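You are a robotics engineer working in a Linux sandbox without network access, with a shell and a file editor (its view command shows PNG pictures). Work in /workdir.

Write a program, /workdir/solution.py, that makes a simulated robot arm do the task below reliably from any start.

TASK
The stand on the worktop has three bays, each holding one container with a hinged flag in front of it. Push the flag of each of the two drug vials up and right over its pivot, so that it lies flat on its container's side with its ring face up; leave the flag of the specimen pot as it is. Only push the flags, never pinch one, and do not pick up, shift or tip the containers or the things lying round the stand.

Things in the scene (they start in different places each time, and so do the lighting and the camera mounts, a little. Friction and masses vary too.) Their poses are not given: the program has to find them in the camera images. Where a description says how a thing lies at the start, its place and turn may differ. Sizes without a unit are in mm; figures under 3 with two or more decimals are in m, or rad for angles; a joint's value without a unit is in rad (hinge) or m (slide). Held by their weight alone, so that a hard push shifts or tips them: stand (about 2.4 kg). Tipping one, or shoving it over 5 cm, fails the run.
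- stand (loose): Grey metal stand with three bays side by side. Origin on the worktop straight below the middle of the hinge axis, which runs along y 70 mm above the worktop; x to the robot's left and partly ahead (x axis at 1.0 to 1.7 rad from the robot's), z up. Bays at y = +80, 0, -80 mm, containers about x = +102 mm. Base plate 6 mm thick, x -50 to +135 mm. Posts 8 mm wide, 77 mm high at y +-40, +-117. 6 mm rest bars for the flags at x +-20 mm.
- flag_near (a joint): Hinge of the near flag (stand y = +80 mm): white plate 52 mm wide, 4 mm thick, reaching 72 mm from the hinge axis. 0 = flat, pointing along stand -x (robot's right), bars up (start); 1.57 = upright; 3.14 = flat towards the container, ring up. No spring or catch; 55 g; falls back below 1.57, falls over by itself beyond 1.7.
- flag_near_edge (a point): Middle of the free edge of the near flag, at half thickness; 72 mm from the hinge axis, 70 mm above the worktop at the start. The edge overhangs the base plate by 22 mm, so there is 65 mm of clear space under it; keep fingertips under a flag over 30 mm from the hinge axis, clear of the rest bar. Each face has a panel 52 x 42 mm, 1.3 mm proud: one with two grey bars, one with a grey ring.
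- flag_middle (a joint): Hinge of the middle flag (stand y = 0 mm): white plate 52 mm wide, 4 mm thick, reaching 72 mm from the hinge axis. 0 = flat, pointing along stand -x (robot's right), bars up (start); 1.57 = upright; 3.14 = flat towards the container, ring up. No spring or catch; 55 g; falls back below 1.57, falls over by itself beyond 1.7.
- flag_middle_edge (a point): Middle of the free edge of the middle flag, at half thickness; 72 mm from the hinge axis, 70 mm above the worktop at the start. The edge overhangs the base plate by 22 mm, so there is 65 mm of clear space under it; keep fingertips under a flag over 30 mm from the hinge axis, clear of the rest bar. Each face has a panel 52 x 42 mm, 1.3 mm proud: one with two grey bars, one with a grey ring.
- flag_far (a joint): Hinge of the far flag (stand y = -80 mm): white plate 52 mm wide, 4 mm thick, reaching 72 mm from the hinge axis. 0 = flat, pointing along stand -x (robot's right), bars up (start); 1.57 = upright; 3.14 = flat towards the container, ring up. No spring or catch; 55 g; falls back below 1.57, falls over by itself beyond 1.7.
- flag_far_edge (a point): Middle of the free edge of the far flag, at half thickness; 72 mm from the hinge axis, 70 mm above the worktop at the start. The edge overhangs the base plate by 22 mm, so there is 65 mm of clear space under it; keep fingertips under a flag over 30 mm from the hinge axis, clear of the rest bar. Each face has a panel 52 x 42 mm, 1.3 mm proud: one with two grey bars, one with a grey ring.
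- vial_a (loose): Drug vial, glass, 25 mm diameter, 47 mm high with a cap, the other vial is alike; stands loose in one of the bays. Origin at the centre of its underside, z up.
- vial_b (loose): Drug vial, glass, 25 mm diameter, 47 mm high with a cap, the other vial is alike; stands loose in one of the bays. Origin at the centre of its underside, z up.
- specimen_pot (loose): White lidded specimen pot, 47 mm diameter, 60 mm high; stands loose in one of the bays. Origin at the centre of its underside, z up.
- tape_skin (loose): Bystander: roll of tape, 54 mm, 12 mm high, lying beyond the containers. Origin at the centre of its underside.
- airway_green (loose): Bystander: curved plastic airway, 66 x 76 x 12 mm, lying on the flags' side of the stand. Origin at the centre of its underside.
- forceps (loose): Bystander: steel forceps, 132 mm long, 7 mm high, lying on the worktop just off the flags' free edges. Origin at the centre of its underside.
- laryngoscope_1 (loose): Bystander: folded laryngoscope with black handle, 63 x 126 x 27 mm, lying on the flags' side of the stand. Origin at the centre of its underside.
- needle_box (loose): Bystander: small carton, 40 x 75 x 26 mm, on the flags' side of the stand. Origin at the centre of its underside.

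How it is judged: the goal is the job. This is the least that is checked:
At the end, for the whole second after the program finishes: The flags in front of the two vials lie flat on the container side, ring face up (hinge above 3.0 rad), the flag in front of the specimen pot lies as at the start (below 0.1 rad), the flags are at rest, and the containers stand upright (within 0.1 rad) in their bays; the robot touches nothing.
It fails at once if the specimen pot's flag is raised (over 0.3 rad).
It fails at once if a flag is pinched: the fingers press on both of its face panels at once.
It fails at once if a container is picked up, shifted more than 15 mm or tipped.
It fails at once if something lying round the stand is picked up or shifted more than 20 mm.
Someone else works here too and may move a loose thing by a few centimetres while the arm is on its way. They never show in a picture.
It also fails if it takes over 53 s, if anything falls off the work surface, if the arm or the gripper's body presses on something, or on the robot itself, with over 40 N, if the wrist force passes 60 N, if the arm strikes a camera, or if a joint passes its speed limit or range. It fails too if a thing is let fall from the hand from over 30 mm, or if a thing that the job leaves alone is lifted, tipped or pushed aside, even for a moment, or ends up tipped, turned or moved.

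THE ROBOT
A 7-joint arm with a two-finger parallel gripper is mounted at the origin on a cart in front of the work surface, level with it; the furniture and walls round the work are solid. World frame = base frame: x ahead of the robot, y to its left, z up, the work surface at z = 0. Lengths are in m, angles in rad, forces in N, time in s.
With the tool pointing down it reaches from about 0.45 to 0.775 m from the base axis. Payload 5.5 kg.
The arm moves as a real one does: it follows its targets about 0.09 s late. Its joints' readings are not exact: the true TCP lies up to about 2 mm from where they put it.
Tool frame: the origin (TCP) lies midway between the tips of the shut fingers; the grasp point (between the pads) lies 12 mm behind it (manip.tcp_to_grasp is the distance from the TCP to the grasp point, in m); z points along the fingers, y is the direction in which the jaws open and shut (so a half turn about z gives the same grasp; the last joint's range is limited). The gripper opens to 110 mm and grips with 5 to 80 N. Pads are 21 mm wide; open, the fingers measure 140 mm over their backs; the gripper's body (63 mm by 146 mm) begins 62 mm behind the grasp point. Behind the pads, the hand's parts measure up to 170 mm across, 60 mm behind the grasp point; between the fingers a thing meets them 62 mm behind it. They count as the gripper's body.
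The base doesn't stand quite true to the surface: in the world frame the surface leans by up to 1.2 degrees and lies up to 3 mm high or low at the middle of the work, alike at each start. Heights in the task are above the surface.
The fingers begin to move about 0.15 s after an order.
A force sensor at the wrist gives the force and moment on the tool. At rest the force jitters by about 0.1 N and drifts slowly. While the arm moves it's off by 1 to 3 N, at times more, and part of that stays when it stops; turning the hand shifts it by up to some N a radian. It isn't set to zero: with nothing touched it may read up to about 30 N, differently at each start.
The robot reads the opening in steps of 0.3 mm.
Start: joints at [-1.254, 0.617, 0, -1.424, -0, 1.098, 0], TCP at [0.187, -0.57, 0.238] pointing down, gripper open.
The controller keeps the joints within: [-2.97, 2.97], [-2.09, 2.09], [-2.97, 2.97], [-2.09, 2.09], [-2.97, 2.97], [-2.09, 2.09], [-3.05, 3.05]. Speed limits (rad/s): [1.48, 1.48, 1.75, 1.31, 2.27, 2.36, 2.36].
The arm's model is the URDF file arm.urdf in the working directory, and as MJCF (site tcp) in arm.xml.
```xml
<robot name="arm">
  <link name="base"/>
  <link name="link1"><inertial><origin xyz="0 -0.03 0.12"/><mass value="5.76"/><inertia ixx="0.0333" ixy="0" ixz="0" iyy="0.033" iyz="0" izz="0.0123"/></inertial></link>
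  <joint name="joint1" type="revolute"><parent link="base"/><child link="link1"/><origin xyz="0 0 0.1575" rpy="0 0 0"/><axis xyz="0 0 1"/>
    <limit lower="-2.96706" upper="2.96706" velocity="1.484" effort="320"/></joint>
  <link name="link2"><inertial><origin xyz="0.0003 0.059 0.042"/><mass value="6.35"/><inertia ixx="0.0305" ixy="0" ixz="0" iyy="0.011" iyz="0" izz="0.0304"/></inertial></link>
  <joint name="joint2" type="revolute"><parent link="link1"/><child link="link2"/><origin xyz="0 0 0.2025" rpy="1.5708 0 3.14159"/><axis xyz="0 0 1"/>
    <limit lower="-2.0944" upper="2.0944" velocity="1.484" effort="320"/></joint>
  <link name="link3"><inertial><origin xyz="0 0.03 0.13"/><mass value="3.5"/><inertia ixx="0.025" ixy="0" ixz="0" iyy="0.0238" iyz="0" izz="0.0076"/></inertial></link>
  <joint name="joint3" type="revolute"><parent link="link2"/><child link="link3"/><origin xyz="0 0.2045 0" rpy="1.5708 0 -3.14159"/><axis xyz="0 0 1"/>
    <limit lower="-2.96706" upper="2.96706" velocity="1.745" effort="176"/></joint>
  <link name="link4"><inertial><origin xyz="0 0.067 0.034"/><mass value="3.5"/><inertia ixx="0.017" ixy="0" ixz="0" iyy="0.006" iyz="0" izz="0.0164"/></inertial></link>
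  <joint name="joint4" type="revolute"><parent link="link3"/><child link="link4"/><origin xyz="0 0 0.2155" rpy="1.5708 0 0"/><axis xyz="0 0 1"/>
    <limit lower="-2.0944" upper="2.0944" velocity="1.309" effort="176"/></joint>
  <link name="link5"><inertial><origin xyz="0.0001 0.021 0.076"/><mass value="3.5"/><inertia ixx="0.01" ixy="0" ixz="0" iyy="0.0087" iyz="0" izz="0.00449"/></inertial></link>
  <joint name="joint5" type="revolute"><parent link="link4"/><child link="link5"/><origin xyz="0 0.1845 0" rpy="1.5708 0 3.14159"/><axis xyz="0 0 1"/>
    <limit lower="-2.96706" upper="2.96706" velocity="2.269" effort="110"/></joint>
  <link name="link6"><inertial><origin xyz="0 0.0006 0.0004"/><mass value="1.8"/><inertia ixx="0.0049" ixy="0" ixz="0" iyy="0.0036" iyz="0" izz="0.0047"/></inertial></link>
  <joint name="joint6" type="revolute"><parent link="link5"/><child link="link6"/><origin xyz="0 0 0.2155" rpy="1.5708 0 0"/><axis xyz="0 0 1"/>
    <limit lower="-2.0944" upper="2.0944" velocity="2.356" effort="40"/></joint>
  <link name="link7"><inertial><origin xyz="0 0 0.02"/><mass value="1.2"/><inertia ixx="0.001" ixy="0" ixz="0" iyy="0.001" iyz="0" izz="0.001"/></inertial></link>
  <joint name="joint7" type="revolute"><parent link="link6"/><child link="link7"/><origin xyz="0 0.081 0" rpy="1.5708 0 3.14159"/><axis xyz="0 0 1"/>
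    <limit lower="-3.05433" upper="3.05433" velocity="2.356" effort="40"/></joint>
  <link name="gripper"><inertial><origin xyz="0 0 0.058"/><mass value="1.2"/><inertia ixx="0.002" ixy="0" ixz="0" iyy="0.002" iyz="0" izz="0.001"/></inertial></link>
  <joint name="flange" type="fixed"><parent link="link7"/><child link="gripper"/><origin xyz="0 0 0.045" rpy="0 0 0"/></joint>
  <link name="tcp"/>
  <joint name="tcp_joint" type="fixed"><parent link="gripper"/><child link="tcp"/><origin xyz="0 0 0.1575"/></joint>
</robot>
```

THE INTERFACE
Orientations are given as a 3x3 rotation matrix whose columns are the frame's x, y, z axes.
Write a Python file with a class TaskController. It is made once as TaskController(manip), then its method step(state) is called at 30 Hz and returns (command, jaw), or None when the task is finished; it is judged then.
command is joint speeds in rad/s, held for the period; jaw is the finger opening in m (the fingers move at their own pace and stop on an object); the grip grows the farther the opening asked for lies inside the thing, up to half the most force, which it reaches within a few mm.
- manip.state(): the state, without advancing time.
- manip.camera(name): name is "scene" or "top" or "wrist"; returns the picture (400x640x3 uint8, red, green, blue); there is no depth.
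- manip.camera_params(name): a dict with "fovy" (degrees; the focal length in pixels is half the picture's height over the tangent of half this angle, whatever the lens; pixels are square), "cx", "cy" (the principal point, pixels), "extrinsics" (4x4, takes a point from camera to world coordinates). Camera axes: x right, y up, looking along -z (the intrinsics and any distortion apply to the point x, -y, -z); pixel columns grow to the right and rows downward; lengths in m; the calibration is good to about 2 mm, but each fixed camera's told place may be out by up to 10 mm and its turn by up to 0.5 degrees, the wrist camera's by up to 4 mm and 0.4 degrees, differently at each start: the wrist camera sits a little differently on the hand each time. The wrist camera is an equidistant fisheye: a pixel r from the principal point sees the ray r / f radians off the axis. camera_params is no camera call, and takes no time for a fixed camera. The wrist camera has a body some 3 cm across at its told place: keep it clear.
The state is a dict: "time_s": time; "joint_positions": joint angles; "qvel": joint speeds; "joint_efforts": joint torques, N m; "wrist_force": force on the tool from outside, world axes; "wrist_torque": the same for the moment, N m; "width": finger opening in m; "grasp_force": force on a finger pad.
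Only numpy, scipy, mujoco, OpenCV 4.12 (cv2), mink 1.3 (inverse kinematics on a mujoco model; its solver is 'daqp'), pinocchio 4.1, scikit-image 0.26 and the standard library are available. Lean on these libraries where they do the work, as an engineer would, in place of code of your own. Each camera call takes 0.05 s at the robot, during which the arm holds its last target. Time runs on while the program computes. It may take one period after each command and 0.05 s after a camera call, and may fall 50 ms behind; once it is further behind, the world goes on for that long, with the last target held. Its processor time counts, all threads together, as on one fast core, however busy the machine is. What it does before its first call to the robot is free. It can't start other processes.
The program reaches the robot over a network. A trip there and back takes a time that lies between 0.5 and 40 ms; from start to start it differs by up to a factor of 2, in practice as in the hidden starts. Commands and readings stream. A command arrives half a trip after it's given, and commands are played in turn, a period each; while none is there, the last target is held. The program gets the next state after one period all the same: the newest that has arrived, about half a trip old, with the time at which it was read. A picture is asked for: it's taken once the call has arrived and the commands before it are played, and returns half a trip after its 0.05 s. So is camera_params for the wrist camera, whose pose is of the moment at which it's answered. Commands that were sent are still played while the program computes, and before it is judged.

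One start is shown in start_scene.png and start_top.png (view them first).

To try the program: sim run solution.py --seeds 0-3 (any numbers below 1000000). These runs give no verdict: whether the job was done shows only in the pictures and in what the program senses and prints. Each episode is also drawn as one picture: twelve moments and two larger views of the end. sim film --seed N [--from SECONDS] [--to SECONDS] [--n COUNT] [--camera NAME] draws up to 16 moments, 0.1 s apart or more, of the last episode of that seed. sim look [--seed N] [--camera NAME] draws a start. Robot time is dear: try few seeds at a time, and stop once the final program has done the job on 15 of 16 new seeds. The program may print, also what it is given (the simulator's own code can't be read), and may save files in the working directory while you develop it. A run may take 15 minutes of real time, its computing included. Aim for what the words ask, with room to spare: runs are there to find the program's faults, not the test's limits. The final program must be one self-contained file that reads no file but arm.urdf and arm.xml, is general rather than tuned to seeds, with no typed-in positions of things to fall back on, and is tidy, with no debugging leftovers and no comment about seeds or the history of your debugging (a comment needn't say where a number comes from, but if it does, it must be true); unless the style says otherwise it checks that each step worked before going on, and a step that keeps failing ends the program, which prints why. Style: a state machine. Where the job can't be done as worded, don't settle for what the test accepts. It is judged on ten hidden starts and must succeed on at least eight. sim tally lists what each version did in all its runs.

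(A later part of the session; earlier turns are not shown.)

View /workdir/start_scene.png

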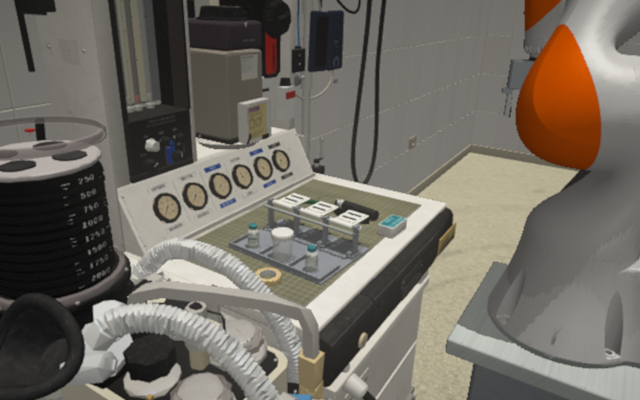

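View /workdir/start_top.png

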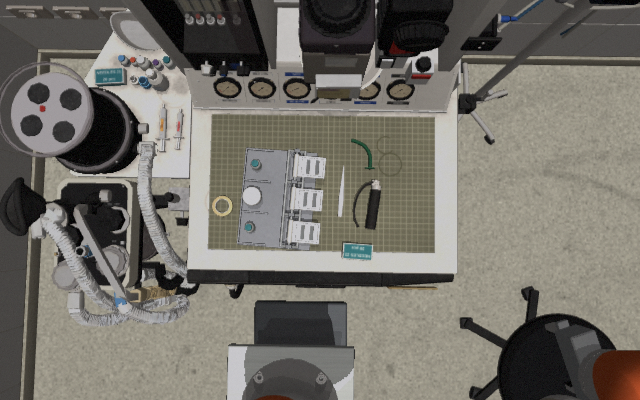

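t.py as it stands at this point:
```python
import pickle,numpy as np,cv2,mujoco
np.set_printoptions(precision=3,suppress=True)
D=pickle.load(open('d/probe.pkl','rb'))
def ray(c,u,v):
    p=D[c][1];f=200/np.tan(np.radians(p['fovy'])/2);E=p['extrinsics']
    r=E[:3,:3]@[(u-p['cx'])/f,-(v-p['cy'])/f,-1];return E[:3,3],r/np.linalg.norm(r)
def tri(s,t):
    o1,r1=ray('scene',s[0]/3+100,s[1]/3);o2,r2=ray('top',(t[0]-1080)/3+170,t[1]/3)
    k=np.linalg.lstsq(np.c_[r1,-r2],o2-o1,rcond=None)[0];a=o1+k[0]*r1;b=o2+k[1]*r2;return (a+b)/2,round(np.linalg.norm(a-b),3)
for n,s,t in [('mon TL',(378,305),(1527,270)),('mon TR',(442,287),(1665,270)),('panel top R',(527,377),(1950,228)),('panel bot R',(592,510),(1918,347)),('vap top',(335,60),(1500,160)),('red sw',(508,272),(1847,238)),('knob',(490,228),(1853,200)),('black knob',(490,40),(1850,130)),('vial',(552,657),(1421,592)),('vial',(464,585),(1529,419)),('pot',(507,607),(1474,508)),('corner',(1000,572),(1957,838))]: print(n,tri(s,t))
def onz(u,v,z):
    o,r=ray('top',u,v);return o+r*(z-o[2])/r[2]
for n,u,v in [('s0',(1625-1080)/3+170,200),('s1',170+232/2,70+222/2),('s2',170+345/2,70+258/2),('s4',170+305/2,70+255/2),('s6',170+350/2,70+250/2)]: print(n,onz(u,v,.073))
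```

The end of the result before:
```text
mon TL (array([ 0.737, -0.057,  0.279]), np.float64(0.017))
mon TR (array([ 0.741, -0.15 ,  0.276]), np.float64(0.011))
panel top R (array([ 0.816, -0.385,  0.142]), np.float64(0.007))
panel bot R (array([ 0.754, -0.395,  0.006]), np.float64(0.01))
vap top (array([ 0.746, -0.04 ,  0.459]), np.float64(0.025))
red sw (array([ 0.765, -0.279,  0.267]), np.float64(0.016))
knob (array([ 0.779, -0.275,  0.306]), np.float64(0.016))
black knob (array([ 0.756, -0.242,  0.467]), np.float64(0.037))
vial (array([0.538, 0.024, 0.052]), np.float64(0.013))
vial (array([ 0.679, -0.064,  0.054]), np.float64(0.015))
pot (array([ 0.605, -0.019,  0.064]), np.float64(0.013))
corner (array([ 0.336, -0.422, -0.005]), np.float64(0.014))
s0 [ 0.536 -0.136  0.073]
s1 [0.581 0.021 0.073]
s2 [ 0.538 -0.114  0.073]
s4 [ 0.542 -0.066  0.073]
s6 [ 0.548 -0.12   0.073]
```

```bash
cd /workdir; cat > probe2.py <<'E'
import numpy as np, cv2, pickle, mujoco, mink
from scipy.spatial.transform import Rotation as Rot
M=mujoco.MjModel.from_xml_path('arm.xml')
def rot(az,tilt):
    z=np.array([np.sin(tilt)*np.cos(az),np.sin(tilt)*np.sin(az),-np.cos(tilt)])
    y=np.array([-np.sin(az),np.cos(az),0]);return np.c_[np.cross(y,z),y,z]
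def ik(p,R,q):
    c=mink.Configuration(M);c.update(q)
    t=mink.FrameTask('tcp','site',1.,.3,lm_damping=.1);t.set_target(mink.SE3.from_rotation_and_translation(mink.SO3.from_matrix(R),p))
    for i in range(200): c.integrate_inplace(mink.solve_ik(c,[t],1.,'daqp',damping=1e-3)*.3,1.)
    print(c.q.round(2),np.abs(t.compute_error(c)).max());return c.q.copy()
class TaskController:
    def __init__(s,m): s.m=m; s.g=None
    def step(s,st):
        s.st=st
        if s.g is None: s.g=s.run()
        return next(s.g,None)
    def run(s):
        q=s.st['joint_positions'].copy();o=np.array([.559,-.097,0]);Y=Rot.from_euler('z',1.03).as_matrix();D=[]
        for p,R in [(np.array([.5,-.2,.27]),rot(1.2,.5)),(np.array([.54,-.10,.2]),rot(1.2,.35)),(o+Y@[-.11,0,.13],rot(1.03,.96)),(o+Y@[-.11,0,.05],rot(1.03,.96)),(o+Y@[-.11,0,.13],rot(1.03,.96)),(np.array([.52,-.2,.2]),rot(.5,.96))]:
            g=ik(p,R,q);n=int(30*max(1,np.abs(g-q).max()*2));q0=q.copy()
            for i in range(1,n+1):
                u=i/n;t=q0+(g-q0)*(3*u*u-2*u**3);yield (t-q)*30,0.;q=t
            for i in range(12): yield np.zeros(7),0.
            print((s.st['joint_positions']-q).round(4),s.st['wrist_force'].round(1))
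            D.append({'st':s.st,**{c:(s.m.camera(c),s.m.camera_params(c)) for c in('wrist','scene','top')}})
        pickle.dump(D,open('d/p2.pkl','wb'))
E
sim run probe2.py --seeds 0; python3 -c "
import pickle,cv2,numpy as np
D=pickle.load(open('d/p2.pkl','rb'))
I=[d['wrist'][0] for d in D];I[4]=D[3]['scene'][0]
cv2.imwrite('m.png',np.vstack([np.hstack(I[:3]),np.hstack(I[3:])])[:,:,::-1])"
for s in $(seq 10 39); do p=$(sim look --seed $s --camera top | cut -d' ' -f2); cp $p d/top_$s.png; done
```

View /workdir/m.png

```text
seed 0: ran (13.96 s)
  peaks (forces smoothed over 0.04 s; joint_speed as a share of its limit): {'wrist_N': 2.46, 'joint_speed': 0.52}
  printed:
    [-1.21  0.69  0.88 -1.57 -0.02  1.12 -1.65] 0.0
    [ 0. -0. -0. -0. -0.  0. -0.] [ 2.1  4.8 -9.9]
    [-0.9   0.7   0.77 -1.67 -0.15  0.89 -1.38] 5.551115123125783e-17
    [ 0.0001 -0.     -0.      0.      0.      0.0001 -0.    ] [ 2.4  4.6 -9.8]
    [-1.43  1.18  0.95 -1.67  0.09  0.85 -1.89] 0.0
    [ 0.  0. -0.  0. -0.  0. -0.] [  2.2   5.3 -10.3]
    [-1.4   1.32  0.88 -1.62  0.04  0.79 -1.96] 5.551115123125783e-17
    [ 0.  0. -0. -0. -0.  0. -0.] [  2.4   5.  -10.1]
    [-1.43  1.18  0.95 -1.67  0.09  0.85 -1.89] 0.0
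    [ 0.  0. -0.  0.  0.  0. -0.] [  2.5   4.9 -10.2]
    [-1.6   0.98  1.1  -2.    0.34  0.31 -1.69] 0.0
    [ 0.     -0.     -0.0001 -0.      0.      0.0001 -0.    ] [  2.4   5.3 -10.2]
seed 0 drawn, picture: /workdir/pics/film_2_0.png
1 run
```

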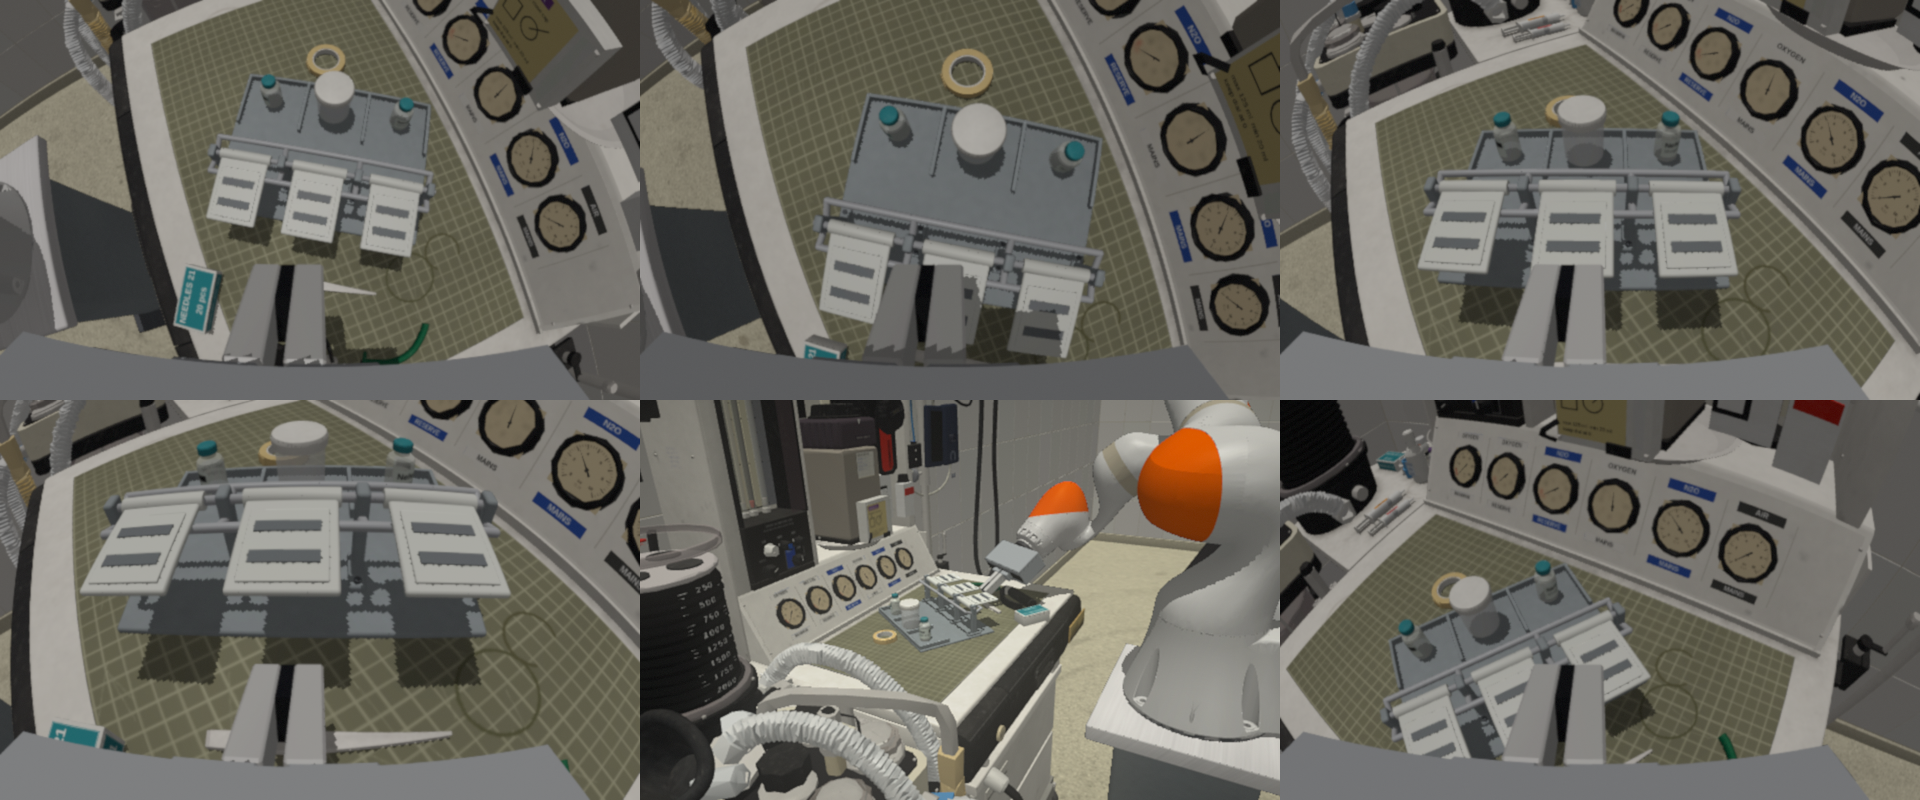

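```bash
cd /workdir; cat > t.py <<'E'
import pickle,numpy as np,cv2
from scipy.spatial.transform import Rotation as Rot
np.set_printoptions(precision=3,suppress=True)
D=pickle.load(open('d/p2.pkl','rb'))
def proj(p,P):
    f=200/np.tan(np.radians(p['fovy'])/2);E=p['extrinsics'];c=(P-E[:3,3])@E[:3,:3]*[1,-1,-1]
    r=np.hypot(c[...,0],c[...,1]);k=f*np.arctan2(r,c[...,2])/r
    return (p['cx']+k*c[...,0]).astype('f'),(p['cy']+k*c[...,1]).astype('f')
o=np.array([.559,-.097,0]);Y=Rot.from_euler('z',1.03).as_matrix()
x,y=np.meshgrid(np.arange(-100,40,.25),np.arange(130,-130,-.25))
P=np.stack([x,-y,0*x+73.3],-1)/1e3@Y.T+o
I=[cv2.remap(D[i]['wrist'][0],*proj(D[i]['wrist'][1],P),cv2.INTER_CUBIC) for i in(0,2,3)]
cv2.imwrite('m.png',np.hstack(I)[:,:,::-1])
def ray(p,u,v):
    f=200/np.tan(np.radians(p['fovy'])/2);E=p['extrinsics'];a=np.array([u-p['cx'],v-p['cy']])/f;t=np.linalg.norm(a);a*=np.sin(t)/t
    return E[:3,3],E[:3,:3]@[a[0],-a[1],-np.cos(t)]
def tri(L):
    A=0;b=0
    for i,u,v in L:
        o,r=ray(D[i]['wrist'][1],u,v);N=np.eye(3)-np.outer(r,r);A=A+N;b=b+N@o
    return np.linalg.solve(A,b)
print('monitor bottom right',tri([(0,527,107),(1,1250-640,198),(5,1627-1280,44)]))
print('monitor bottom left',tri([(0,483,20),(5,1557-1280,38)]))
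E
python3 t.py
```

View /workdir/m.png

```text
monitor bottom right [ 0.723 -0.137  0.197]
monitor bottom left [ 0.745 -0.046  0.178]
```

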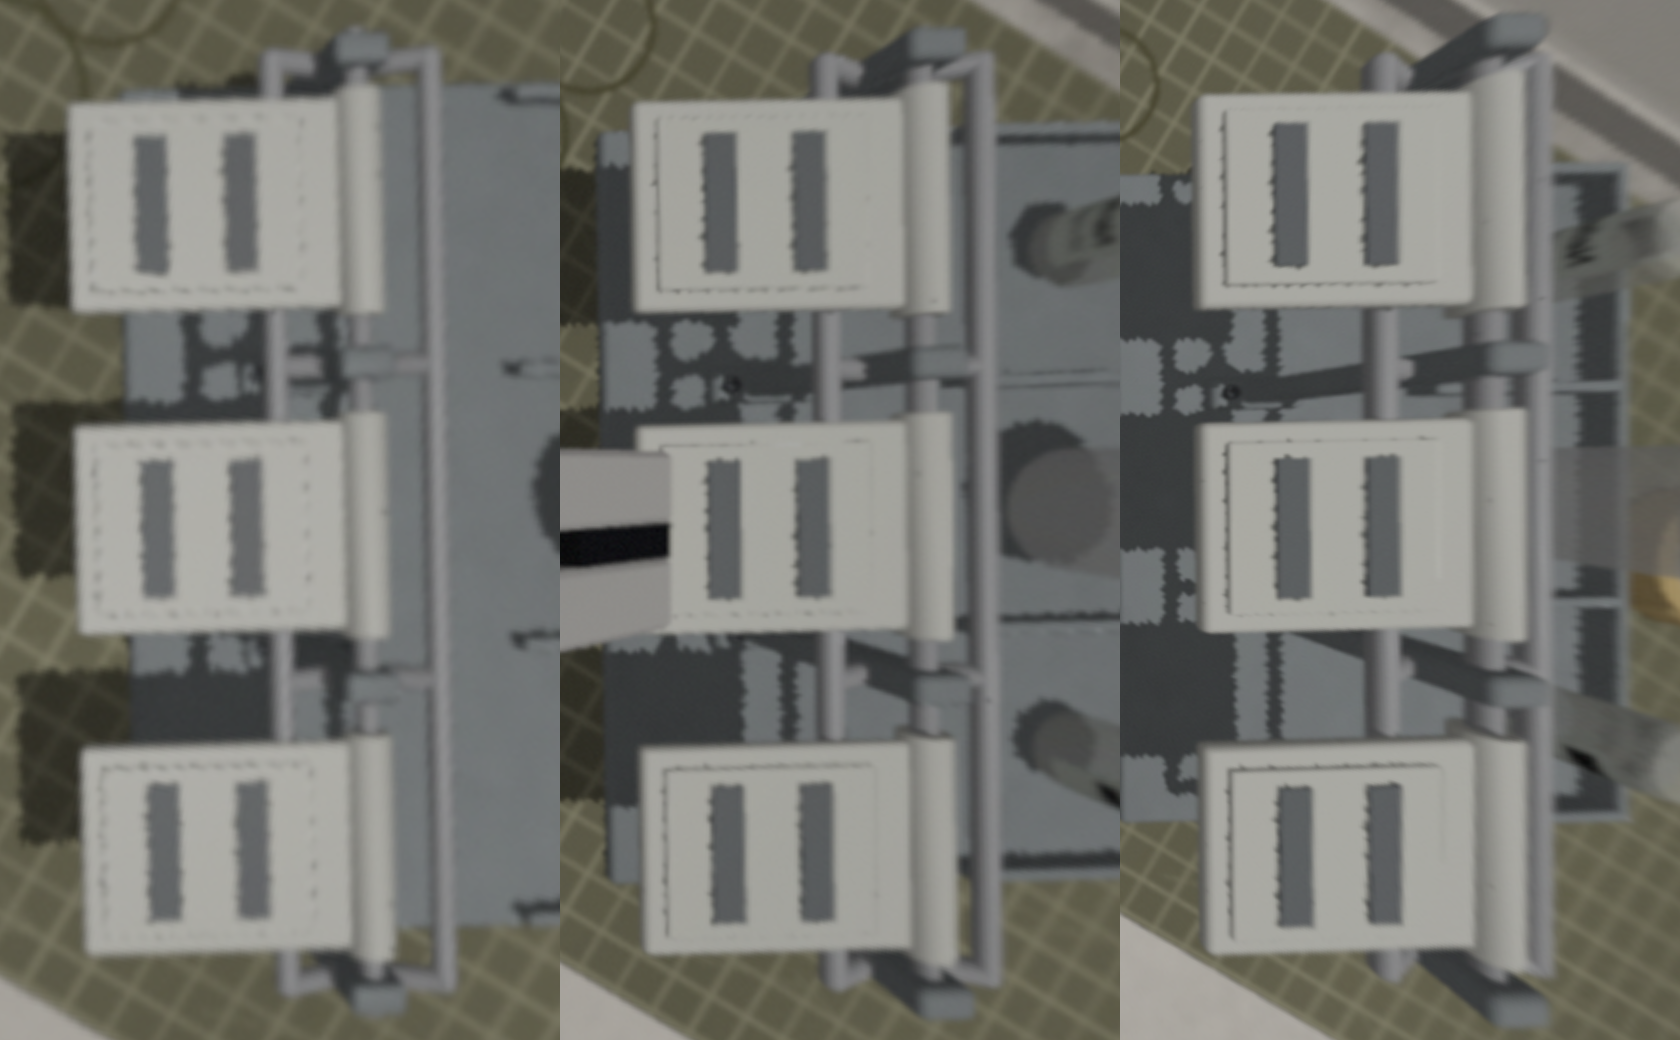

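```bash
cd /workdir; cat > part_vision.py <<'E'
# ---------------------------------------------------------------- the stand (m, stand frame)
BAYS = {"near": 0.080, "middle": 0.0, "far": -0.080}
HINGE_Z = 0.070
FACE_Z = 0.0733              # top of the panel of a flag that lies flat
FACE_X = {"bars": -0.041, "ring": 0.041}    # middle of the panel that shows
CONTAINER_X = 0.102
CAP_Z, LID_Z = 0.053, 0.066
YAW_RANGE = (1.0, 1.7)

MIN_FACE_SCORE = 0.6         # correlation at which a flag's pattern counts as seen
MAX_FIT_ERROR = 0.003


@dataclass
class Stand:
    """Pose of the stand; lean is the slope of its hinge axis."""
    origin: np.ndarray
    yaw: float
    lean: float = 0.0

    def to_world(self, points):
        turn = Rotation.from_euler("ZX", [self.yaw, self.lean]).as_matrix()
        return np.asarray(points) @ turn.T + self.origin


class Picture:
    """One camera picture with its calibration."""

    def __init__(self, rgb, params, fisheye):
        self.rgb, self.fisheye = rgb, fisheye
        self.focal = rgb.shape[0] / 2 / np.tan(np.radians(params["fovy"]) / 2)
        self.centre = np.array([params["cx"], params["cy"]])
        pose = np.asarray(params["extrinsics"])
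        self.eye, self.axes = pose[:3, 3], pose[:3, :3] * [1, -1, -1]
        self.log_grey = np.log(cv2.cvtColor(rgb, cv2.COLOR_RGB2GRAY).astype(np.float32) + 10)

    def project(self, points):
        p = (points - self.eye) @ self.axes
        if self.fisheye:
            radius = np.maximum(np.hypot(p[..., 0], p[..., 1]), 1e-9)
            scale = np.arctan2(radius, p[..., 2]) / radius
        else:
            scale = 1 / p[..., 2]
        return self.centre + self.focal * scale[..., None] * p[..., :2]

    def rectify(self, image, stand, middle, half_size, pitch):
        """The view square onto a level patch round a stand-frame point: columns x, rows y."""
        x, y = grid(half_size, pitch)
        points = stand.to_world(np.stack([x, y, np.zeros_like(x)], axis=-1) + middle)
        return cv2.remap(image, self.project(points).astype(np.float32), None, cv2.INTER_LINEAR)


def grid(half_size, pitch):
    nx, ny = (round(half / pitch) for half in half_size)
    return np.meshgrid(np.arange(-nx, nx + 1) * pitch, np.arange(-ny, ny + 1) * pitch)


def face_template(face, pitch):
    """The grey marks of a flag's face, 1 on 0."""
    x, y = grid((0.026, 0.022), pitch)
    if face == "bars":
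        inside = np.minimum(0.004 - abs(abs(x) - 0.011), 0.017 - abs(y))
    else:
        inside = 0.003 - abs(np.hypot(x, y) - 0.013)
    return np.clip(0.5 + inside / pitch, 0, 1).astype(np.float32)


def dark_marks(log_patch, pitch):
    """Narrow dark marks on a bright ground, whatever light or broad shadow lies on them."""
    size = 2 * round(0.006 / pitch) + 1
    return cv2.morphologyEx(log_patch, cv2.MORPH_BLACKHAT, np.ones((size, size), np.uint8))


def match_face(marks, face, pitch):
    """Correlation with a face's pattern, for the face centred on each pixel."""
    template = face_template(face, pitch)
    rows, cols = (n // 2 for n in template.shape)
    padded = cv2.copyMakeBorder(marks, rows, rows, cols, cols, cv2.BORDER_CONSTANT)
    return cv2.matchTemplate(padded, template, cv2.TM_CCOEFF_NORMED)


def search_stand(picture, guess, reach, yaw_reach):
    """The pose near a guess that best explains three flags, each showing either face."""
    pitch = 0.002
    half_size = (reach + 0.075, reach + 0.11)
    flat = picture.rectify(picture.log_grey, guess, [0, 0, FACE_Z], half_size, pitch)
    marks = dark_marks(flat, pitch)
    x, y = grid(half_size, pitch)
    rows, cols = marks.shape
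    in_reach = (abs(x) <= reach) & (abs(y) <= reach)
    best_score, best = -np.inf, guess
    for turn in np.arange(-yaw_reach, yaw_reach + 1e-6, 0.05):
        warp = cv2.getRotationMatrix2D((cols // 2, rows // 2), np.degrees(turn), 1.0)
        turned = cv2.warpAffine(marks, warp, (cols, rows))
        flag = np.maximum(*(np.roll(match_face(turned, face, pitch), -round(at / pitch), axis=1)
                            for face, at in FACE_X.items()))
        total = sum(np.roll(flag, -round(bay / pitch), axis=0) for bay in BAYS.values())
        peak = np.unravel_index(np.argmax(np.where(in_reach, total, -np.inf)), total.shape)
        if total[peak] > best_score:
            best_score = total[peak]
            best = Stand(guess.origin, guess.yaw + turn, guess.lean)
            best.origin = best.to_world([x[peak], y[peak], 0])
    return best


def read_flag(picture, stand, bay):
    """The face a flat flag shows and the world point where its middle appears, or None."""
    pitch, half_size = 0.0005, (0.038, 0.034)
    x, y = grid(half_size, pitch)
    close = (abs(x) <= 0.010) & (abs(y) <= 0.010)
    best_score, best = MIN_FACE_SCORE, None
    for face, at in FACE_X.items():
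        middle = np.array([at, BAYS[bay], FACE_Z])
        flat = picture.rectify(picture.log_grey, stand, middle, half_size, pitch)
        score = np.where(close, match_face(dark_marks(flat, pitch), face, pitch), -1)
        peak = np.unravel_index(np.argmax(score), score.shape)
        if score[peak] > best_score:
            best_score, best = score[peak], (face, stand.to_world(middle + [x[peak], y[peak], 0]))
    return best


def fit_stand(picture, stand, flags, fit_height):
    """The pose that puts the faces on their sight lines, and the largest miss."""
    model = np.array([[FACE_X[face], BAYS[bay], FACE_Z] for bay, (face, _) in flags.items()])
    rays = np.array([point for _, point in flags.values()]) - picture.eye
    rays /= np.linalg.norm(rays, axis=1, keepdims=True)

    def posed(p):
        rise, lean = (p[3], p[4]) if fit_height else (0.0, 0.0)
        return Stand(stand.origin + [p[0], p[1], rise], stand.yaw + p[2], stand.lean + lean)

    def misses(p):
        return np.cross(posed(p).to_world(model) - picture.eye, rays)

    fit = least_squares(lambda p: np.r_[misses(p).ravel(), 0.005 * p[3:]], np.zeros(5))
    return posed(fit.x), np.linalg.norm(misses(fit.x), axis=1).max()


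def locate_stand(picture, guess, reach, yaw_reach, fit_height=False):
    """The stand's pose and the face each visible flag shows; (None, {}) if it isn't found."""
    stand = search_stand(picture, guess, reach, yaw_reach)
    for _ in range(2):
        flags = {bay: seen for bay in BAYS if (seen := read_flag(picture, stand, bay))}
        if len(flags) < 2:
            return None, {}
        stand, miss = fit_stand(picture, stand, flags, fit_height and len(flags) == len(BAYS))
    if miss > MAX_FIT_ERROR:
        return None, {}
    return stand, {bay: face for bay, (face, _) in flags.items()}


def read_container(picture, stand, bay):
    """'vial' for a coloured cap, 'pot' for a broad white lid, None for neither."""
    pitch, half_size = 0.001, (0.036, 0.034)

    def colours(height):
        middle = [CONTAINER_X, BAYS[bay], height]
        return picture.rectify(picture.rgb, stand, middle, half_size, pitch).astype(np.float32)

    red, green, blue = np.moveaxis(colours(CAP_Z), -1, 0)
    teal = np.minimum(green, blue) > 1.35 * red + 5
    if teal.sum() * pitch ** 2 > 100e-6:
        return "vial"
    lid = colours(LID_Z).min(axis=-1)
    white = (lid > 0.85 * np.percentile(lid, 90)).astype(np.uint8)
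    if cv2.distanceTransform(np.pad(white, 1), cv2.DIST_L2, 5).max() * pitch > 0.012:
        return "pot"
    return None
E
cat > part_head.py <<'E'
from dataclasses import dataclass

import cv2
import mink
import mujoco
import numpy as np
from scipy.optimize import least_squares
from scipy.spatial.transform import Rotation, Slerp

E
cat > t.py <<'E'
exec(open('part_head.py').read()+open('part_vision.py').read())
import pickle,time,glob
np.set_printoptions(precision=4,suppress=True)
P=pickle.load(open('d/probe.pkl','rb'))['top'][1]
ref=cv2.imread('d/top_10.png');r0=pickle.load(open('d/probe.pkl','rb'))['top'][0]
sift=cv2.SIFT_create();mask=np.zeros((400,640),'u1');mask[65:300,170:470]=255;mask[115:265,200:440]=0
k0,d0=sift.detectAndCompute(cv2.cvtColor(r0,cv2.COLOR_RGB2GRAY),mask)
for f in sorted(glob.glob('d/top_*.png')):
    im=cv2.imread(f)[:,:,::-1].copy()
    k,d=sift.detectAndCompute(cv2.cvtColor(im,cv2.COLOR_RGB2GRAY),None)
    m=cv2.BFMatcher(crossCheck=True).match(d,d0);A,inl=cv2.estimateAffinePartial2D(np.array([k[a.queryIdx].pt for a in m]),np.array([k0[a.trainIdx].pt for a in m]))
    im=cv2.warpAffine(im,A,(640,400),flags=cv2.INTER_CUBIC)
    pic=Picture(im,P,False);t=time.process_time()
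    s,fl=locate_stand(pic,Stand(np.array([.6,0,0]),1.35),.22,.45)
    if s is None: print(f,'fail');continue
    print(f,inl.sum(),s.origin,round(s.yaw,2),'far',s.to_world([-.05,-.08,0])[:2],'near',s.to_world([-.05,.08,0])[:2],len(fl),[read_container(pic,s,b) for b in BAYS],round(time.process_time()-t,2))
for d in pickle.load(open('d/p2.pkl','rb')):
    pic=Picture(*d['wrist'],True);t=time.process_time()
    s,fl=locate_stand(pic,Stand(np.array([.559,-.097,0]),1.03),.06,.25,True);print(s,fl,s and [read_container(pic,s,b) for b in BAYS],round(time.process_time()-t,2))
E
python3 t.py
```

```text
d/top_10.png 136 [ 0.5629 -0.0963  0.    ] 1.1 far [ 0.6113 -0.1773] near [ 0.4689 -0.1043] 3 ['pot', 'vial', 'vial'] 0.08
d/top_11.png 102 [ 0.5328 -0.0577  0.    ] 1.01 far [ 0.5739 -0.1426] near [ 0.4385 -0.0574] 3 ['vial', 'vial', 'pot'] 0.08
d/top_12.png 131 [0.5395 0.027  0.    ] 1.12 far [ 0.5894 -0.0531] near [0.4457 0.0173] 3 ['vial', 'vial', 'pot'] 0.08
d/top_13.png 128 [ 0.5521 -0.0137  0.    ] 1.17 far [ 0.6062 -0.091 ] near [ 0.459  -0.0283] 3 ['vial', 'pot', 'vial'] 0.08
d/top_14.png 125 [ 0.5187 -0.0466  0.    ] 1.59 far [ 0.5997 -0.095 ] near [ 0.4397 -0.0981] 3 ['pot', 'vial', 'vial'] 0.08
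d/top_15.png 98 [0.5634 0.0027 0.    ] 1.02 far [ 0.6053 -0.0818] near [0.469  0.0021] 3 ['vial', 'pot', 'vial'] 0.08
d/top_16.png 117 [0.5665 0.0143 0.    ] 1.23 far [ 0.6253 -0.0595] near [ 0.4745 -0.0062] 3 ['vial', 'vial', 'pot'] 0.08
d/top_17.png 121 [ 0.5503 -0.0913  0.    ] 1.25 far [ 0.6102 -0.1642] near [ 0.4585 -0.1133] 3 ['vial', 'vial', 'pot'] 0.08
d/top_18.png 115 [ 0.5479 -0.0162  0.    ] 1.04 far [ 0.5919 -0.0997] near [ 0.4536 -0.0192] 3 ['vial', 'vial', 'pot'] 0.08
d/top_19.png 125 [0.5487 0.0234 0.    ] 1.03 far [ 0.5914 -0.0607] near [0.4544 0.0219] 3 ['vial', 'vial', 'pot'] 0.08
d/top_20.png 112 [ 0.5466 -0.1014  0.    ] 1.36 far [ 0.6143 -0.1671] near [ 0.4579 -0.1335] 3 ['pot', 'vial', 'vial'] 0.08
d/top_21.png 108 [ 0.568  -0.0381  0.    ] 1.05 far [ 0.6125 -0.1213] near [ 0.4737 -0.0417] 3 ['pot', 'vial', 'vial'] 0.08
d/top_22.png 117 [ 0.5704 -0.0939  0.    ] 1.45 far [ 0.6436 -0.1534] near [ 0.4848 -0.1337] 3 ['vial', 'pot', 'vial'] 0.08
d/top_23.png 120 [ 0.5636 -0.0325  0.    ] 1.07 far [ 0.6099 -0.1147] near [ 0.4694 -0.0381] 3 ['vial', 'vial', 'pot'] 0.08
d/top_24.png 110 [ 0.5417 -0.1465  0.    ] 1.34 far [ 0.6082 -0.2134] near [ 0.4524 -0.1769] 3 ['vial', 'pot', 'vial'] 0.08
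d/top_25.png 125 [ 0.5663 -0.0914  0.    ] 1.25 far [ 0.6267 -0.1639] near [ 0.4747 -0.1139] 3 ['pot', 'vial', 'vial'] 0.08
d/top_26.png 106 [ 0.5483 -0.0939  0.    ] 1.48 far [ 0.6237 -0.1506] near [ 0.4643 -0.1369] 3 ['vial', 'vial', 'pot'] 0.08
d/top_27.png 115 [ 0.5679 -0.078   0.    ] 1.22 far [ 0.6255 -0.1527] near [ 0.4755 -0.0971] 3 ['vial', 'vial', 'pot'] 0.08
d/top_28.png 100 [0.5726 0.0144 0.    ] 1.02 far [ 0.6143 -0.0703] near [0.4783 0.0141] 3 ['pot', 'vial', 'vial'] 0.08
d/top_29.png 134 [ 0.5273 -0.0568  0.    ] 1.17 far [ 0.5818 -0.1337] near [ 0.4342 -0.072 ] 3 ['vial', 'vial', 'pot'] 0.08
d/top_30.png 114 [ 0.5279 -0.0576  0.    ] 1.41 far [ 0.5986 -0.12  ] near [ 0.4408 -0.0938] 3 ['vial', 'pot', 'vial'] 0.08
d/top_31.png 109 [ 0.5582 -0.11    0.    ] 1.32 far [ 0.6236 -0.178 ] near [ 0.4684 -0.139 ] 3 ['pot', 'vial', 'vial'] 0.08
d/top_32.png 106 [ 0.5344 -0.0448  0.    ] 1.22 far [ 0.5922 -0.1193] near [ 0.442  -0.0641] 3 ['pot', 'vial', 'vial'] 0.08
d/top_33.png 100 [0.5632 0.0508 0.    ] 1.17 far [ 0.617  -0.0267] near [0.47   0.0364] 3 ['pot', 'vial', 'vial'] 0.08
d/top_34.png 107 [ 0.565 -0.033  0.   ] 1.44 far [ 0.638  -0.0927] near [ 0.4793 -0.0725] 3 ['vial', 'pot', 'vial'] 0.08
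d/top_35.png 111 [ 0.5579 -0.1582  0.    ] 1.65 far [ 0.6417 -0.2014] near [ 0.4823 -0.2146] 3 ['vial', 'pot', 'vial'] 0.08
d/top_36.png 107 [ 0.5626 -0.1096  0.    ] 1.27 far [ 0.6243 -0.181 ] near [ 0.4714 -0.1339] 3 ['vial', 'vial', 'pot'] 0.08
d/top_37.png 134 [0.5428 0.0346 0.    ] 1.49 far [ 0.6184 -0.0219] near [ 0.4589 -0.0085] 3 ['vial', 'pot', 'vial'] 0.08
d/top_38.png 109 [ 0.5162 -0.1032  0.    ] 1.43 far [ 0.5885 -0.1638] near [ 0.43   -0.1416] 3 ['vial', 'vial', 'pot'] 0.09
d/top_39.png 118 [ 0.5452 -0.0946  0.    ] 1.2 far [ 0.6016 -0.1701] near [ 0.4525 -0.1122] 3 ['pot', 'vial', 'vial'] 0.08
Stand(origin=array([ 0.5542, -0.1048,  0.0036]), yaw=np.float64(1.0092553179063826), lean=np.float64(-0.012184719293943392)) {'near': 'bars', 'middle': 'bars', 'far': 'bars'} ['vial', 'pot', 'vial'] 0.04
Stand(origin=array([ 0.5503, -0.1188,  0.    ]), yaw=np.float64(0.8618212471907972), lean=0.0) {'near': 'bars', 'far': 'bars'} ['vial', 'pot', 'vial'] 0.04
Stand(origin=array([ 0.5539, -0.1044,  0.0033]), yaw=np.float64(1.0132446964553101), lean=np.float64(-0.006869927088437636)) {'near': 'bars', 'middle': 'bars', 'far': 'bars'} ['vial', 'pot', 'vial'] 0.04
Stand(origin=array([ 0.5542, -0.1049,  0.004 ]), yaw=np.float64(1.0157241560878107), lean=np.float64(-0.004658603309637308)) {'near': 'bars', 'middle': 'bars', 'far': 'bars'} ['vial', 'pot', 'vial'] 0.04
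Stand(origin=array([ 0.5539, -0.1044,  0.0033]), yaw=np.float64(1.0132447050721791), lean=np.float64(-0.006869939337460971)) {'near': 'bars', 'middle': 'bars', 'far': 'bars'} ['vial', 'pot', 'vial'] 0.04
Stand(origin=array([ 0.5589, -0.1106,  0.0035]), yaw=np.float64(0.9410188332348316), lean=np.float64(-0.15144184815201725)) {'near': 'bars', 'middle': 'bars', 'far': 'bars'} ['vial', 'pot', 'vial'] 0.04
```

```bash
cd /workdir; cat > part_head.py <<'E'
"""Turn over the flags of the two drug vials and leave the specimen pot's flag alone.

The top camera finds the stand roughly; the wrist camera fixes its pose and tells the containers
apart. The shut fingers, tilted like a wedge, slide under a flag's free edge and travel round the
hinge until the flag falls over. The wrist camera checks the result after every push.
"""
from dataclasses import dataclass
from enum import Enum, auto

import cv2
import mink
import mujoco
import numpy as np
from scipy.optimize import least_squares
from scipy.spatial.transform import Rotation

E
cat > part_ctl.py <<'E'


# ---------------------------------------------------------------- the hand's poses
# A hand pose is (x, y, z, heading, tilt): the TCP, the compass direction the fingers lean
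# towards, and their angle from straight down. The jaw axis stays level, the camera on top.
VIEW_POINT, VIEW_TILT = (-0.12, 0.0, 0.22), 0.6
PUSH_TILT = 0.96
STANDOFF_X = -0.118          # where the fingertips come down, clear of the flags' free edges
ABOVE_Z = 0.11
PUSH_RADIUS = 0.053          # of the fingertips' upper edge, from the hinge axis
PUSH_ANGLES = (-0.28, 2.05)  # of that edge round the hinge: from below the flag to past upright
PAD_HALF_WIDTH = 0.0105
MAX_SKEW = 0.45              # between hand and stand; more brings the body near the next flag

SHOULDER = np.array([0.0, 0.0, 0.36])
WRIST_TO_TCP = 0.2835
MIN_WRIST_REACH = 0.44       # from the shoulder; keeps the elbow off its limit
BACK_WALL_X = 0.70           # the machine's fittings overhang the worktop a little beyond this
HAND_OUTLINE = np.array([[x, y, z] for x in (-0.032, 0.032)
                         for y, z in ((0.075, -0.074), (0.075, -0.15), (0.08, -WRIST_TO_TCP))]
                        ) * [1, -1, 1]   # tool frame, on the side that faces the machine


def hand_rotation(pose):
    return Rotation.from_euler("ZY", [pose[3], np.pi - pose[4]]).as_matrix()


def hand_poses(stand, points, tilt):
    """Hand poses at stand-frame points, as square to the stand as reach and room allow."""
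    points = stand.to_world(points)

    def cost(skew):
        turn = hand_rotation([0, 0, 0, stand.yaw + skew, tilt])
        reach = np.linalg.norm(points - WRIST_TO_TCP * turn[:, 2] - SHOULDER, axis=1).min()
        furthest = points[:, 0].max() + (HAND_OUTLINE @ turn[0]).max()
        return max(MIN_WRIST_REACH - reach, 0) + max(furthest - BACK_WALL_X, 0) + 0.005 * abs(skew)

    heading = stand.yaw + min(np.linspace(-MAX_SKEW, MAX_SKEW, 19), key=cost)
    return np.array([[*point, heading, tilt] for point in points])


def push_poses(stand, bay):
    """The poses for one flag: above the standoff, at the standoff, then the arc round the hinge."""
    angles = np.linspace(*PUSH_ANGLES, 40)
    x = -PUSH_RADIUS * np.cos(angles) - PAD_HALF_WIDTH * np.cos(PUSH_TILT)
    z = HINGE_Z + PUSH_RADIUS * np.sin(angles) - PAD_HALF_WIDTH * np.sin(PUSH_TILT)
    x, z = np.r_[STANDOFF_X, STANDOFF_X, x], np.r_[ABOVE_Z, z[0], z]
    return hand_poses(stand, np.c_[x, np.full_like(x, BAYS[bay]), z], PUSH_TILT)


# ---------------------------------------------------------------- the arm
PERIOD = 1 / 30
JOINT_SPEEDS = 0.6 * np.array([1.48, 1.48, 1.75, 1.31, 2.27, 2.36, 2.36])
TURN_LEVER = 0.15            # m of path that one radian of hand turn counts for


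class GiveUp(Exception):
    """The job can't go on; the message says why."""


class Planner:
    """Turns hand poses into joint targets, one per period."""

    def __init__(self):
        model = mujoco.MjModel.from_xml_path("arm.xml")
        self.arm = mink.Configuration(model)
        self.hand = mink.FrameTask("tcp", "site", position_cost=1.0, orientation_cost=0.3)
        self.elbow_up = mink.PostureTask(model, cost=[0, 0, 0.01, 0, 0, 0, 0])
        self.elbow_up.set_target(np.zeros(model.nq))
        self.limits = [mink.ConfigurationLimit(model, min_distance_from_limits=0.03)]

    def hand_pose(self, joints):
        self.arm.update(joints)
        tcp = self.arm.get_transform_frame_to_world("tcp", "site")
        turn = tcp.rotation().as_matrix()
        heading = np.arctan2(-turn[0, 1], turn[1, 1])
        return np.array([*tcp.translation(), heading, np.arccos(min(-turn[2, 2], 1.0))])

    def solve(self, pose):
        turn = mink.SO3.from_matrix(hand_rotation(pose))
        self.hand.set_target(mink.SE3.from_rotation_and_translation(turn, pose[:3]))
        for _ in range(3):
            step = mink.solve_ik(self.arm, [self.hand, self.elbow_up], 1.0, "daqp",
                                 damping=1e-6, limits=self.limits)
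            self.arm.integrate_inplace(step, 1.0)
        if np.linalg.norm(self.hand.compute_error(self.arm) * self.hand.cost) > 0.003:
            raise GiveUp(f"the hand can't reach {np.round(pose, 3)}")
        return self.arm.q.copy()

    def plan(self, joints, poses, speed):
        """From the given joints through the poses, starting and ending at rest."""
        poses = np.vstack([self.hand_pose(joints), poses])
        legs = np.linalg.norm(np.diff(poses, axis=0) * [1, 1, 1, TURN_LEVER, TURN_LEVER], axis=1)
        along = np.r_[0, np.cumsum(legs)]
        knots = np.linspace(0, 1, 41)
        samples = np.transpose([np.interp(knots * along[-1], along, part) for part in poses.T])
        path = np.array([joints] + [self.solve(pose) for pose in samples[1:]])
        joint_time = (abs(np.diff(path, axis=0)) / knots[1] / JOINT_SPEEDS).max()
        duration = max(1.5 * max(along[-1] / speed, joint_time), 0.6)
        time = np.linspace(0, 1, int(duration / PERIOD) + 2)[1:]
        progress = time ** 2 * (3 - 2 * time)
        return np.transpose([np.interp(progress, knots, joint) for joint in path.T])


# ---------------------------------------------------------------- the job
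FREE_SPEED, NEAR_SPEED, PUSH_SPEED = 0.35, 0.14, 0.075     # m/s, at the peak
FREE_FORCE, NEAR_FORCE = 15.0, 7.0      # N of change at the wrist that stops a move
WORKTOP_MIDDLE, WORKTOP_REACH = (0.6, 0.0, 0.0), 0.24      # the square the top camera searches
MAX_VIEW_OFFSET = 0.025      # the hand moves to a better view if it's further off than this
MAX_AIM_OFFSET = 0.007       # a flag further than this from its expected place has been moved
MAX_FAILURES = 3
LAST_PUSH_TIME = 43.0        # s; a push begun later could not be finished and checked in time


class State(Enum):
    SURVEY = auto()          # find the stand with the top camera
    GO_TO_VIEW = auto()      # bring the wrist camera over it
    INSPECT = auto()         # read pose, containers and flags; choose the next flag
    APPROACH = auto()        # bring the fingertips down in front of that flag
    AIM = auto()             # check that the flag is still where it was
    SLIDE_UNDER = auto()
    PUSH_OVER = auto()
    BACK_OFF = auto()        # leave the way the hand came in
    DONE = auto()


class TaskController:
    """Each state is a generator that yields joint speeds and returns the next state."""

    def __init__(self, manip):
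        self.manip = manip
        self.planner = Planner()
        self.reading = None      # the newest robot state
        self.target = None       # the joint target that the commands so far add up to
        self.trail = []          # joint targets since the hand left the view pose
        self.stand = None
        self.containers = None
        self.bay = None          # the bay being worked on
        self.pushed = False      # whether its flag has had a push that is still to be checked
        self.poses = None
        self.failures = {}
        self.commands = self.run()

    def step(self, state):
        self.reading = state
        speeds = next(self.commands, None)
        return None if speeds is None else (speeds, 0.0)

    def run(self):
        handlers = {
            State.SURVEY: self.survey, State.GO_TO_VIEW: self.go_to_view,
            State.INSPECT: self.inspect, State.APPROACH: self.approach, State.AIM: self.aim,
            State.SLIDE_UNDER: self.slide_under, State.PUSH_OVER: self.push_over,
            State.BACK_OFF: self.back_off,
        }
        self.target = np.array(self.reading["joint_positions"])
        state = State.SURVEY
        try:
            while state is not State.DONE:
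                state = yield from handlers[state]()
            self.say("done: both vials' flags show their rings, the pot's flag its bars")
        except GiveUp as reason:
            self.say(f"gave up in {state.name}: {reason}")

    # ------------------------------------------------------------ states
    def survey(self):
        yield from self.settle()
        picture = self.take_picture("top")
        anywhere = Stand(np.array(WORKTOP_MIDDLE), np.mean(YAW_RANGE))
        stand, _ = locate_stand(picture, anywhere, WORKTOP_REACH, np.ptp(YAW_RANGE) / 2 + 0.1)
        if stand is None:
            return self.failed("the top camera doesn't see the stand", State.SURVEY)
        self.stand = stand
        return State.GO_TO_VIEW

    def go_to_view(self):
        if not (yield from self.move(self.view_pose(), FREE_SPEED, FREE_FORCE)):
            return self.failed("the hand met something on its way to the view", State.BACK_OFF)
        self.trail = []
        return State.INSPECT

    def inspect(self):
        yield from self.settle()
        picture = self.take_picture("wrist")
        stand, faces = locate_stand(picture, self.stand, 0.07, 0.3, fit_height=True)
        if stand is None:
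            return self.failed("the wrist camera doesn't see the flags", State.SURVEY)
        self.stand = stand
        if len(faces) < len(BAYS):
            return self.failed("a flag is hidden or not flat", State.GO_TO_VIEW)
        offset = self.view_pose()[:3] - self.planner.hand_pose(self.target)[:3]
        if np.linalg.norm(offset) > MAX_VIEW_OFFSET:
            return self.failed("the stand has moved", State.GO_TO_VIEW)

        containers = {bay: read_container(picture, stand, bay) for bay in BAYS}
        if sorted(map(str, containers.values())) != ["pot", "vial", "vial"]:
            return self.failed("the bays don't show two vials and a pot", State.GO_TO_VIEW)
        self.say(", ".join(f"{bay}: {containers[bay]}, {faces[bay]}" for bay in BAYS))
        if any(containers[bay] == "pot" and faces[bay] == "ring" for bay in BAYS):
            raise GiveUp("the pot's flag is turned over")
        if self.pushed and faces[self.bay] != "ring":
            self.failed(f"the {self.bay} flag did not go over", State.APPROACH)
        self.pushed = False

        to_do = [bay for bay in BAYS if containers[bay] == "vial" and faces[bay] == "bars"]
        if not to_do:
            return State.DONE
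        if self.reading["time_s"] > LAST_PUSH_TIME:
            raise GiveUp("there is no time left for another push")
        self.bay = to_do[0]
        return State.APPROACH

    def approach(self):
        self.poses = push_poses(self.stand, self.bay)
        above, standoff = self.poses[:2]
        if ((yield from self.move(above, FREE_SPEED, FREE_FORCE))
                and (yield from self.move(standoff, NEAR_SPEED, NEAR_FORCE))):
            return State.AIM
        return self.failed("the hand met something on its way down", State.BACK_OFF)

    def aim(self):
        yield from self.settle()
        seen = read_flag(self.take_picture("wrist"), self.stand, self.bay)
        expected = self.stand.to_world([FACE_X["bars"], BAYS[self.bay], FACE_Z])
        if seen is None or np.linalg.norm(seen[1] - expected) > MAX_AIM_OFFSET:
            return self.failed(f"the {self.bay} flag is not where it was", State.BACK_OFF)
        self.poses[:, :3] += seen[1] - expected
        return State.SLIDE_UNDER

    def slide_under(self):
        if (yield from self.move(self.poses[2], PUSH_SPEED, NEAR_FORCE)):
            return State.PUSH_OVER
        return self.failed(f"the fingers caught under the {self.bay} flag", State.BACK_OFF)

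    def push_over(self):
        if not (yield from self.move(self.poses[3:], PUSH_SPEED, NEAR_FORCE)):
            return self.failed(f"the {self.bay} flag resisted the push", State.BACK_OFF)
        yield from self.settle()
        self.pushed, self.trail = True, []
        return State.GO_TO_VIEW

    def back_off(self):
        yield from self.settle()
        while self.trail:
            yield self.speeds_to(self.trail.pop())
        return State.GO_TO_VIEW

    # ------------------------------------------------------------ helpers
    def view_pose(self):
        return hand_poses(self.stand, [VIEW_POINT], VIEW_TILT)[0]

    def take_picture(self, name):
        return Picture(self.manip.camera(name), self.manip.camera_params(name), name == "wrist")

    def speeds_to(self, joints):
        speeds, self.target = (joints - self.target) / PERIOD, joints
        return speeds

    def move(self, poses, speed, force_limit):
        """Move through the poses; stops and returns False if the wrist feels a lasting push."""
        path = self.planner.plan(self.target, poses, speed)
        at_rest, strained = np.array(self.reading["wrist_force"]), 0
        for joints in path:
            self.trail.append(self.target)
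            yield self.speeds_to(joints)
            pushed = np.linalg.norm(self.reading["wrist_force"] - at_rest) > force_limit
            strained = strained + 1 if pushed else 0
            if strained == 2:
                return False
        return True

    def settle(self):
        """Hold still until the arm has caught up with its target."""
        for _ in range(60):
            yield np.zeros_like(self.target)
            if (abs(self.reading["joint_positions"] - self.target).max() < 0.001
                    and abs(self.reading["qvel"]).max() < 0.005):
                return
        raise GiveUp("the arm doesn't come to rest at its target")

    def failed(self, what, next_state):
        """Count a failure and go on to the given state, unless it keeps happening."""
        self.failures[what] = self.failures.get(what, 0) + 1
        if self.failures[what] >= MAX_FAILURES:
            raise GiveUp(f"{what} ({MAX_FAILURES} times)")
        self.say(f"{what}; trying again")
        return next_state

    def say(self, text):
        print(f"{self.reading['time_s']:5.1f} s  {text}")
E
sed -i 's/^MIN_FACE_SCORE = 0.6 /MIN_FACE_SCORE = 0.7 /' part_vision.py
cat part_head.py part_vision.py part_ctl.py > solution.py
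cat > reach.py <<'E'
from solution import *
import itertools,time
np.set_printoptions(precision=2,suppress=True,linewidth=150)
P=Planner();q0=np.array([-1.254,.617,0,-1.424,0,1.098,0]);print(P.hand_pose(q0),hand_rotation(P.hand_pose(q0)))
for x,y,yaw in itertools.product((.49,.515,.575,.6),(-.18,.07),(1.0,1.35,1.7)):
    s=Stand(np.array([x,y,0]),yaw);out=[];Q=[];t=time.process_time()
    try:
        v=hand_poses(s,[VIEW_POINT],VIEW_TILT)[0];a=P.plan(q0,v,.35);Q.append(a);q=a[-1]
        for b in BAYS:
            p=push_poses(s,b);out.append(p[0,3]-yaw)
            for w,sp in((p[0],.35),(p[1],.14),(p[2],.075),(p[3:],.075),(v,.35)):
                a=P.plan(q,w,sp);q=a[-1];Q.append(a)
            out.append((p[:,0].max()+(HAND_OUTLINE@hand_rotation(p[0])[0]).max()))
        Q=np.vstack(Q);print(x,y,yaw,np.array(out),abs(Q).max(0),'q6min',Q[:,5].min().round(2),round(len(Q)/30,1),round(time.process_time()-t,2))
    except GiveUp as e: print(x,y,yaw,np.array(out),e)
E
python3 reach.py
```

```text
[ 0.19 -0.57  0.24 -1.25  0.  ] [[-0.31  0.95  0.  ]
 [ 0.95  0.31 -0.  ]
 [-0.   -0.   -1.  ]]
0.49 -0.18 1.0 [0.   0.47 0.   0.54 0.   0.61] [1.25 1.17 0.   1.98 1.14 1.35 2.84] q6min 0.75 21.3 0.13
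0.49 -0.18 1.35 [0.   0.48 0.   0.56 0.   0.64] [1.25 1.35 0.   1.77 0.85 1.64 2.74] q6min 0.81 21.8 0.13
0.49 -0.18 1.7 [0.   0.54 0.   0.62 0.   0.7 ] [1.25 1.67 0.   1.71 0.68 2.01 2.75] q6min 0.85 25.6 0.13
0.49 0.07 1.0 [] the hand can't reach [ 0.29 -0.33  0.23 -0.08  0.27]
0.49 0.07 1.35 [] the hand can't reach [ 0.33 -0.3   0.23  0.11  0.32]
0.49 0.07 1.7 [0.   0.54 0.   0.62 0.   0.7 ] [1.25 1.23 0.   2.   0.93 1.49 2.81] q6min 0.75 22.1 0.13
0.515 -0.18 1.0 [0.   0.5  0.   0.57 0.   0.63] [1.25 1.2  0.   1.93 1.15 1.36 2.8 ] q6min 0.75 21.2 0.13
0.515 -0.18 1.35 [0.   0.5  0.   0.58 0.   0.66] [1.25 1.4  0.   1.75 0.86 1.67 2.7 ] q6min 0.81 21.9 0.13
0.515 -0.18 1.7 [ 0.    0.56  0.    0.64 -0.1   0.7 ] [1.25 1.73 0.   1.69 0.74 1.99 2.71] q6min 0.85 29.2 0.13
0.515 0.07 1.0 [] the hand can't reach [ 0.3  -0.33  0.23 -0.15  0.27]
0.515 0.07 1.35 [0.1  0.51 0.   0.58 0.   0.66] [1.25 1.11 0.   2.06 1.23 1.25 2.88] q6min 0.69 22.1 0.13
0.515 0.07 1.7 [ 0.    0.56  0.    0.64 -0.1   0.7 ] [1.25 1.23 0.   1.98 0.99 1.44 2.77] q6min 0.75 22.0 0.13
0.575 -0.18 1.0 [0.   0.56 0.   0.63 0.   0.69] [1.25 1.26 0.   1.8  1.18 1.37 2.7 ] q6min 0.75 21.1 0.13
0.575 -0.18 1.35 [ 0.    0.56  0.    0.64 -0.35  0.7 ] [1.25 1.33 0.   1.71 1.09 1.61 2.61] q6min 0.81 22.3 0.13
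0.575 -0.18 1.7 [ 0.    0.62 -0.05  0.69 -0.45  0.73] [1.25 1.75 0.   1.65 0.95 2.06 2.61] q6min 0.85 37.3 0.13
0.575 0.07 1.0 [] the hand can't reach [ 0.36 -0.29  0.23 -0.07  0.32]
0.575 0.07 1.35 [ 0.    0.56  0.    0.64 -0.35  0.7 ] [1.25 1.08 0.   2.01 1.48 1.22 2.79] q6min 0.69 22.0 0.13
0.575 0.07 1.7 [ 0.    0.62 -0.05  0.69 -0.45  0.73] [1.25 1.23 0.   1.92 1.25 1.47 2.66] q6min 0.75 23.1 0.13
0.6 -0.18 1.0 [ 0.    0.58  0.    0.65 -0.25  0.7 ] [1.25 1.19 0.   1.77 1.26 1.29 2.66] q6min 0.75 20.7 0.13
0.6 -0.18 1.35 [ 0.    0.59  0.    0.67 -0.45  0.71] [1.25 1.38 0.   1.69 1.16 1.63 2.57] q6min 0.82 23.0 0.14
0.6 -0.18 1.7 [ 0.    0.65 -0.15] the hand can't reach [ 0.61 -0.3   0.05  1.55  0.96]
0.6 0.07 1.0 [] the hand can't reach [ 0.39 -0.26  0.23  0.04  0.35]
0.6 0.07 1.35 [ 0.    0.59  0.    0.67 -0.45  0.71] [1.25 1.11 0.   1.98 1.58 1.23 2.73] q6min 0.69 22.4 0.13
0.6 0.07 1.7 [ 0.    0.65 -0.15  0.69 -0.45  0.75] [1.25 1.23 0.   1.91 1.23 1.46 2.62] q6min 0.73 23.0 0.13
```

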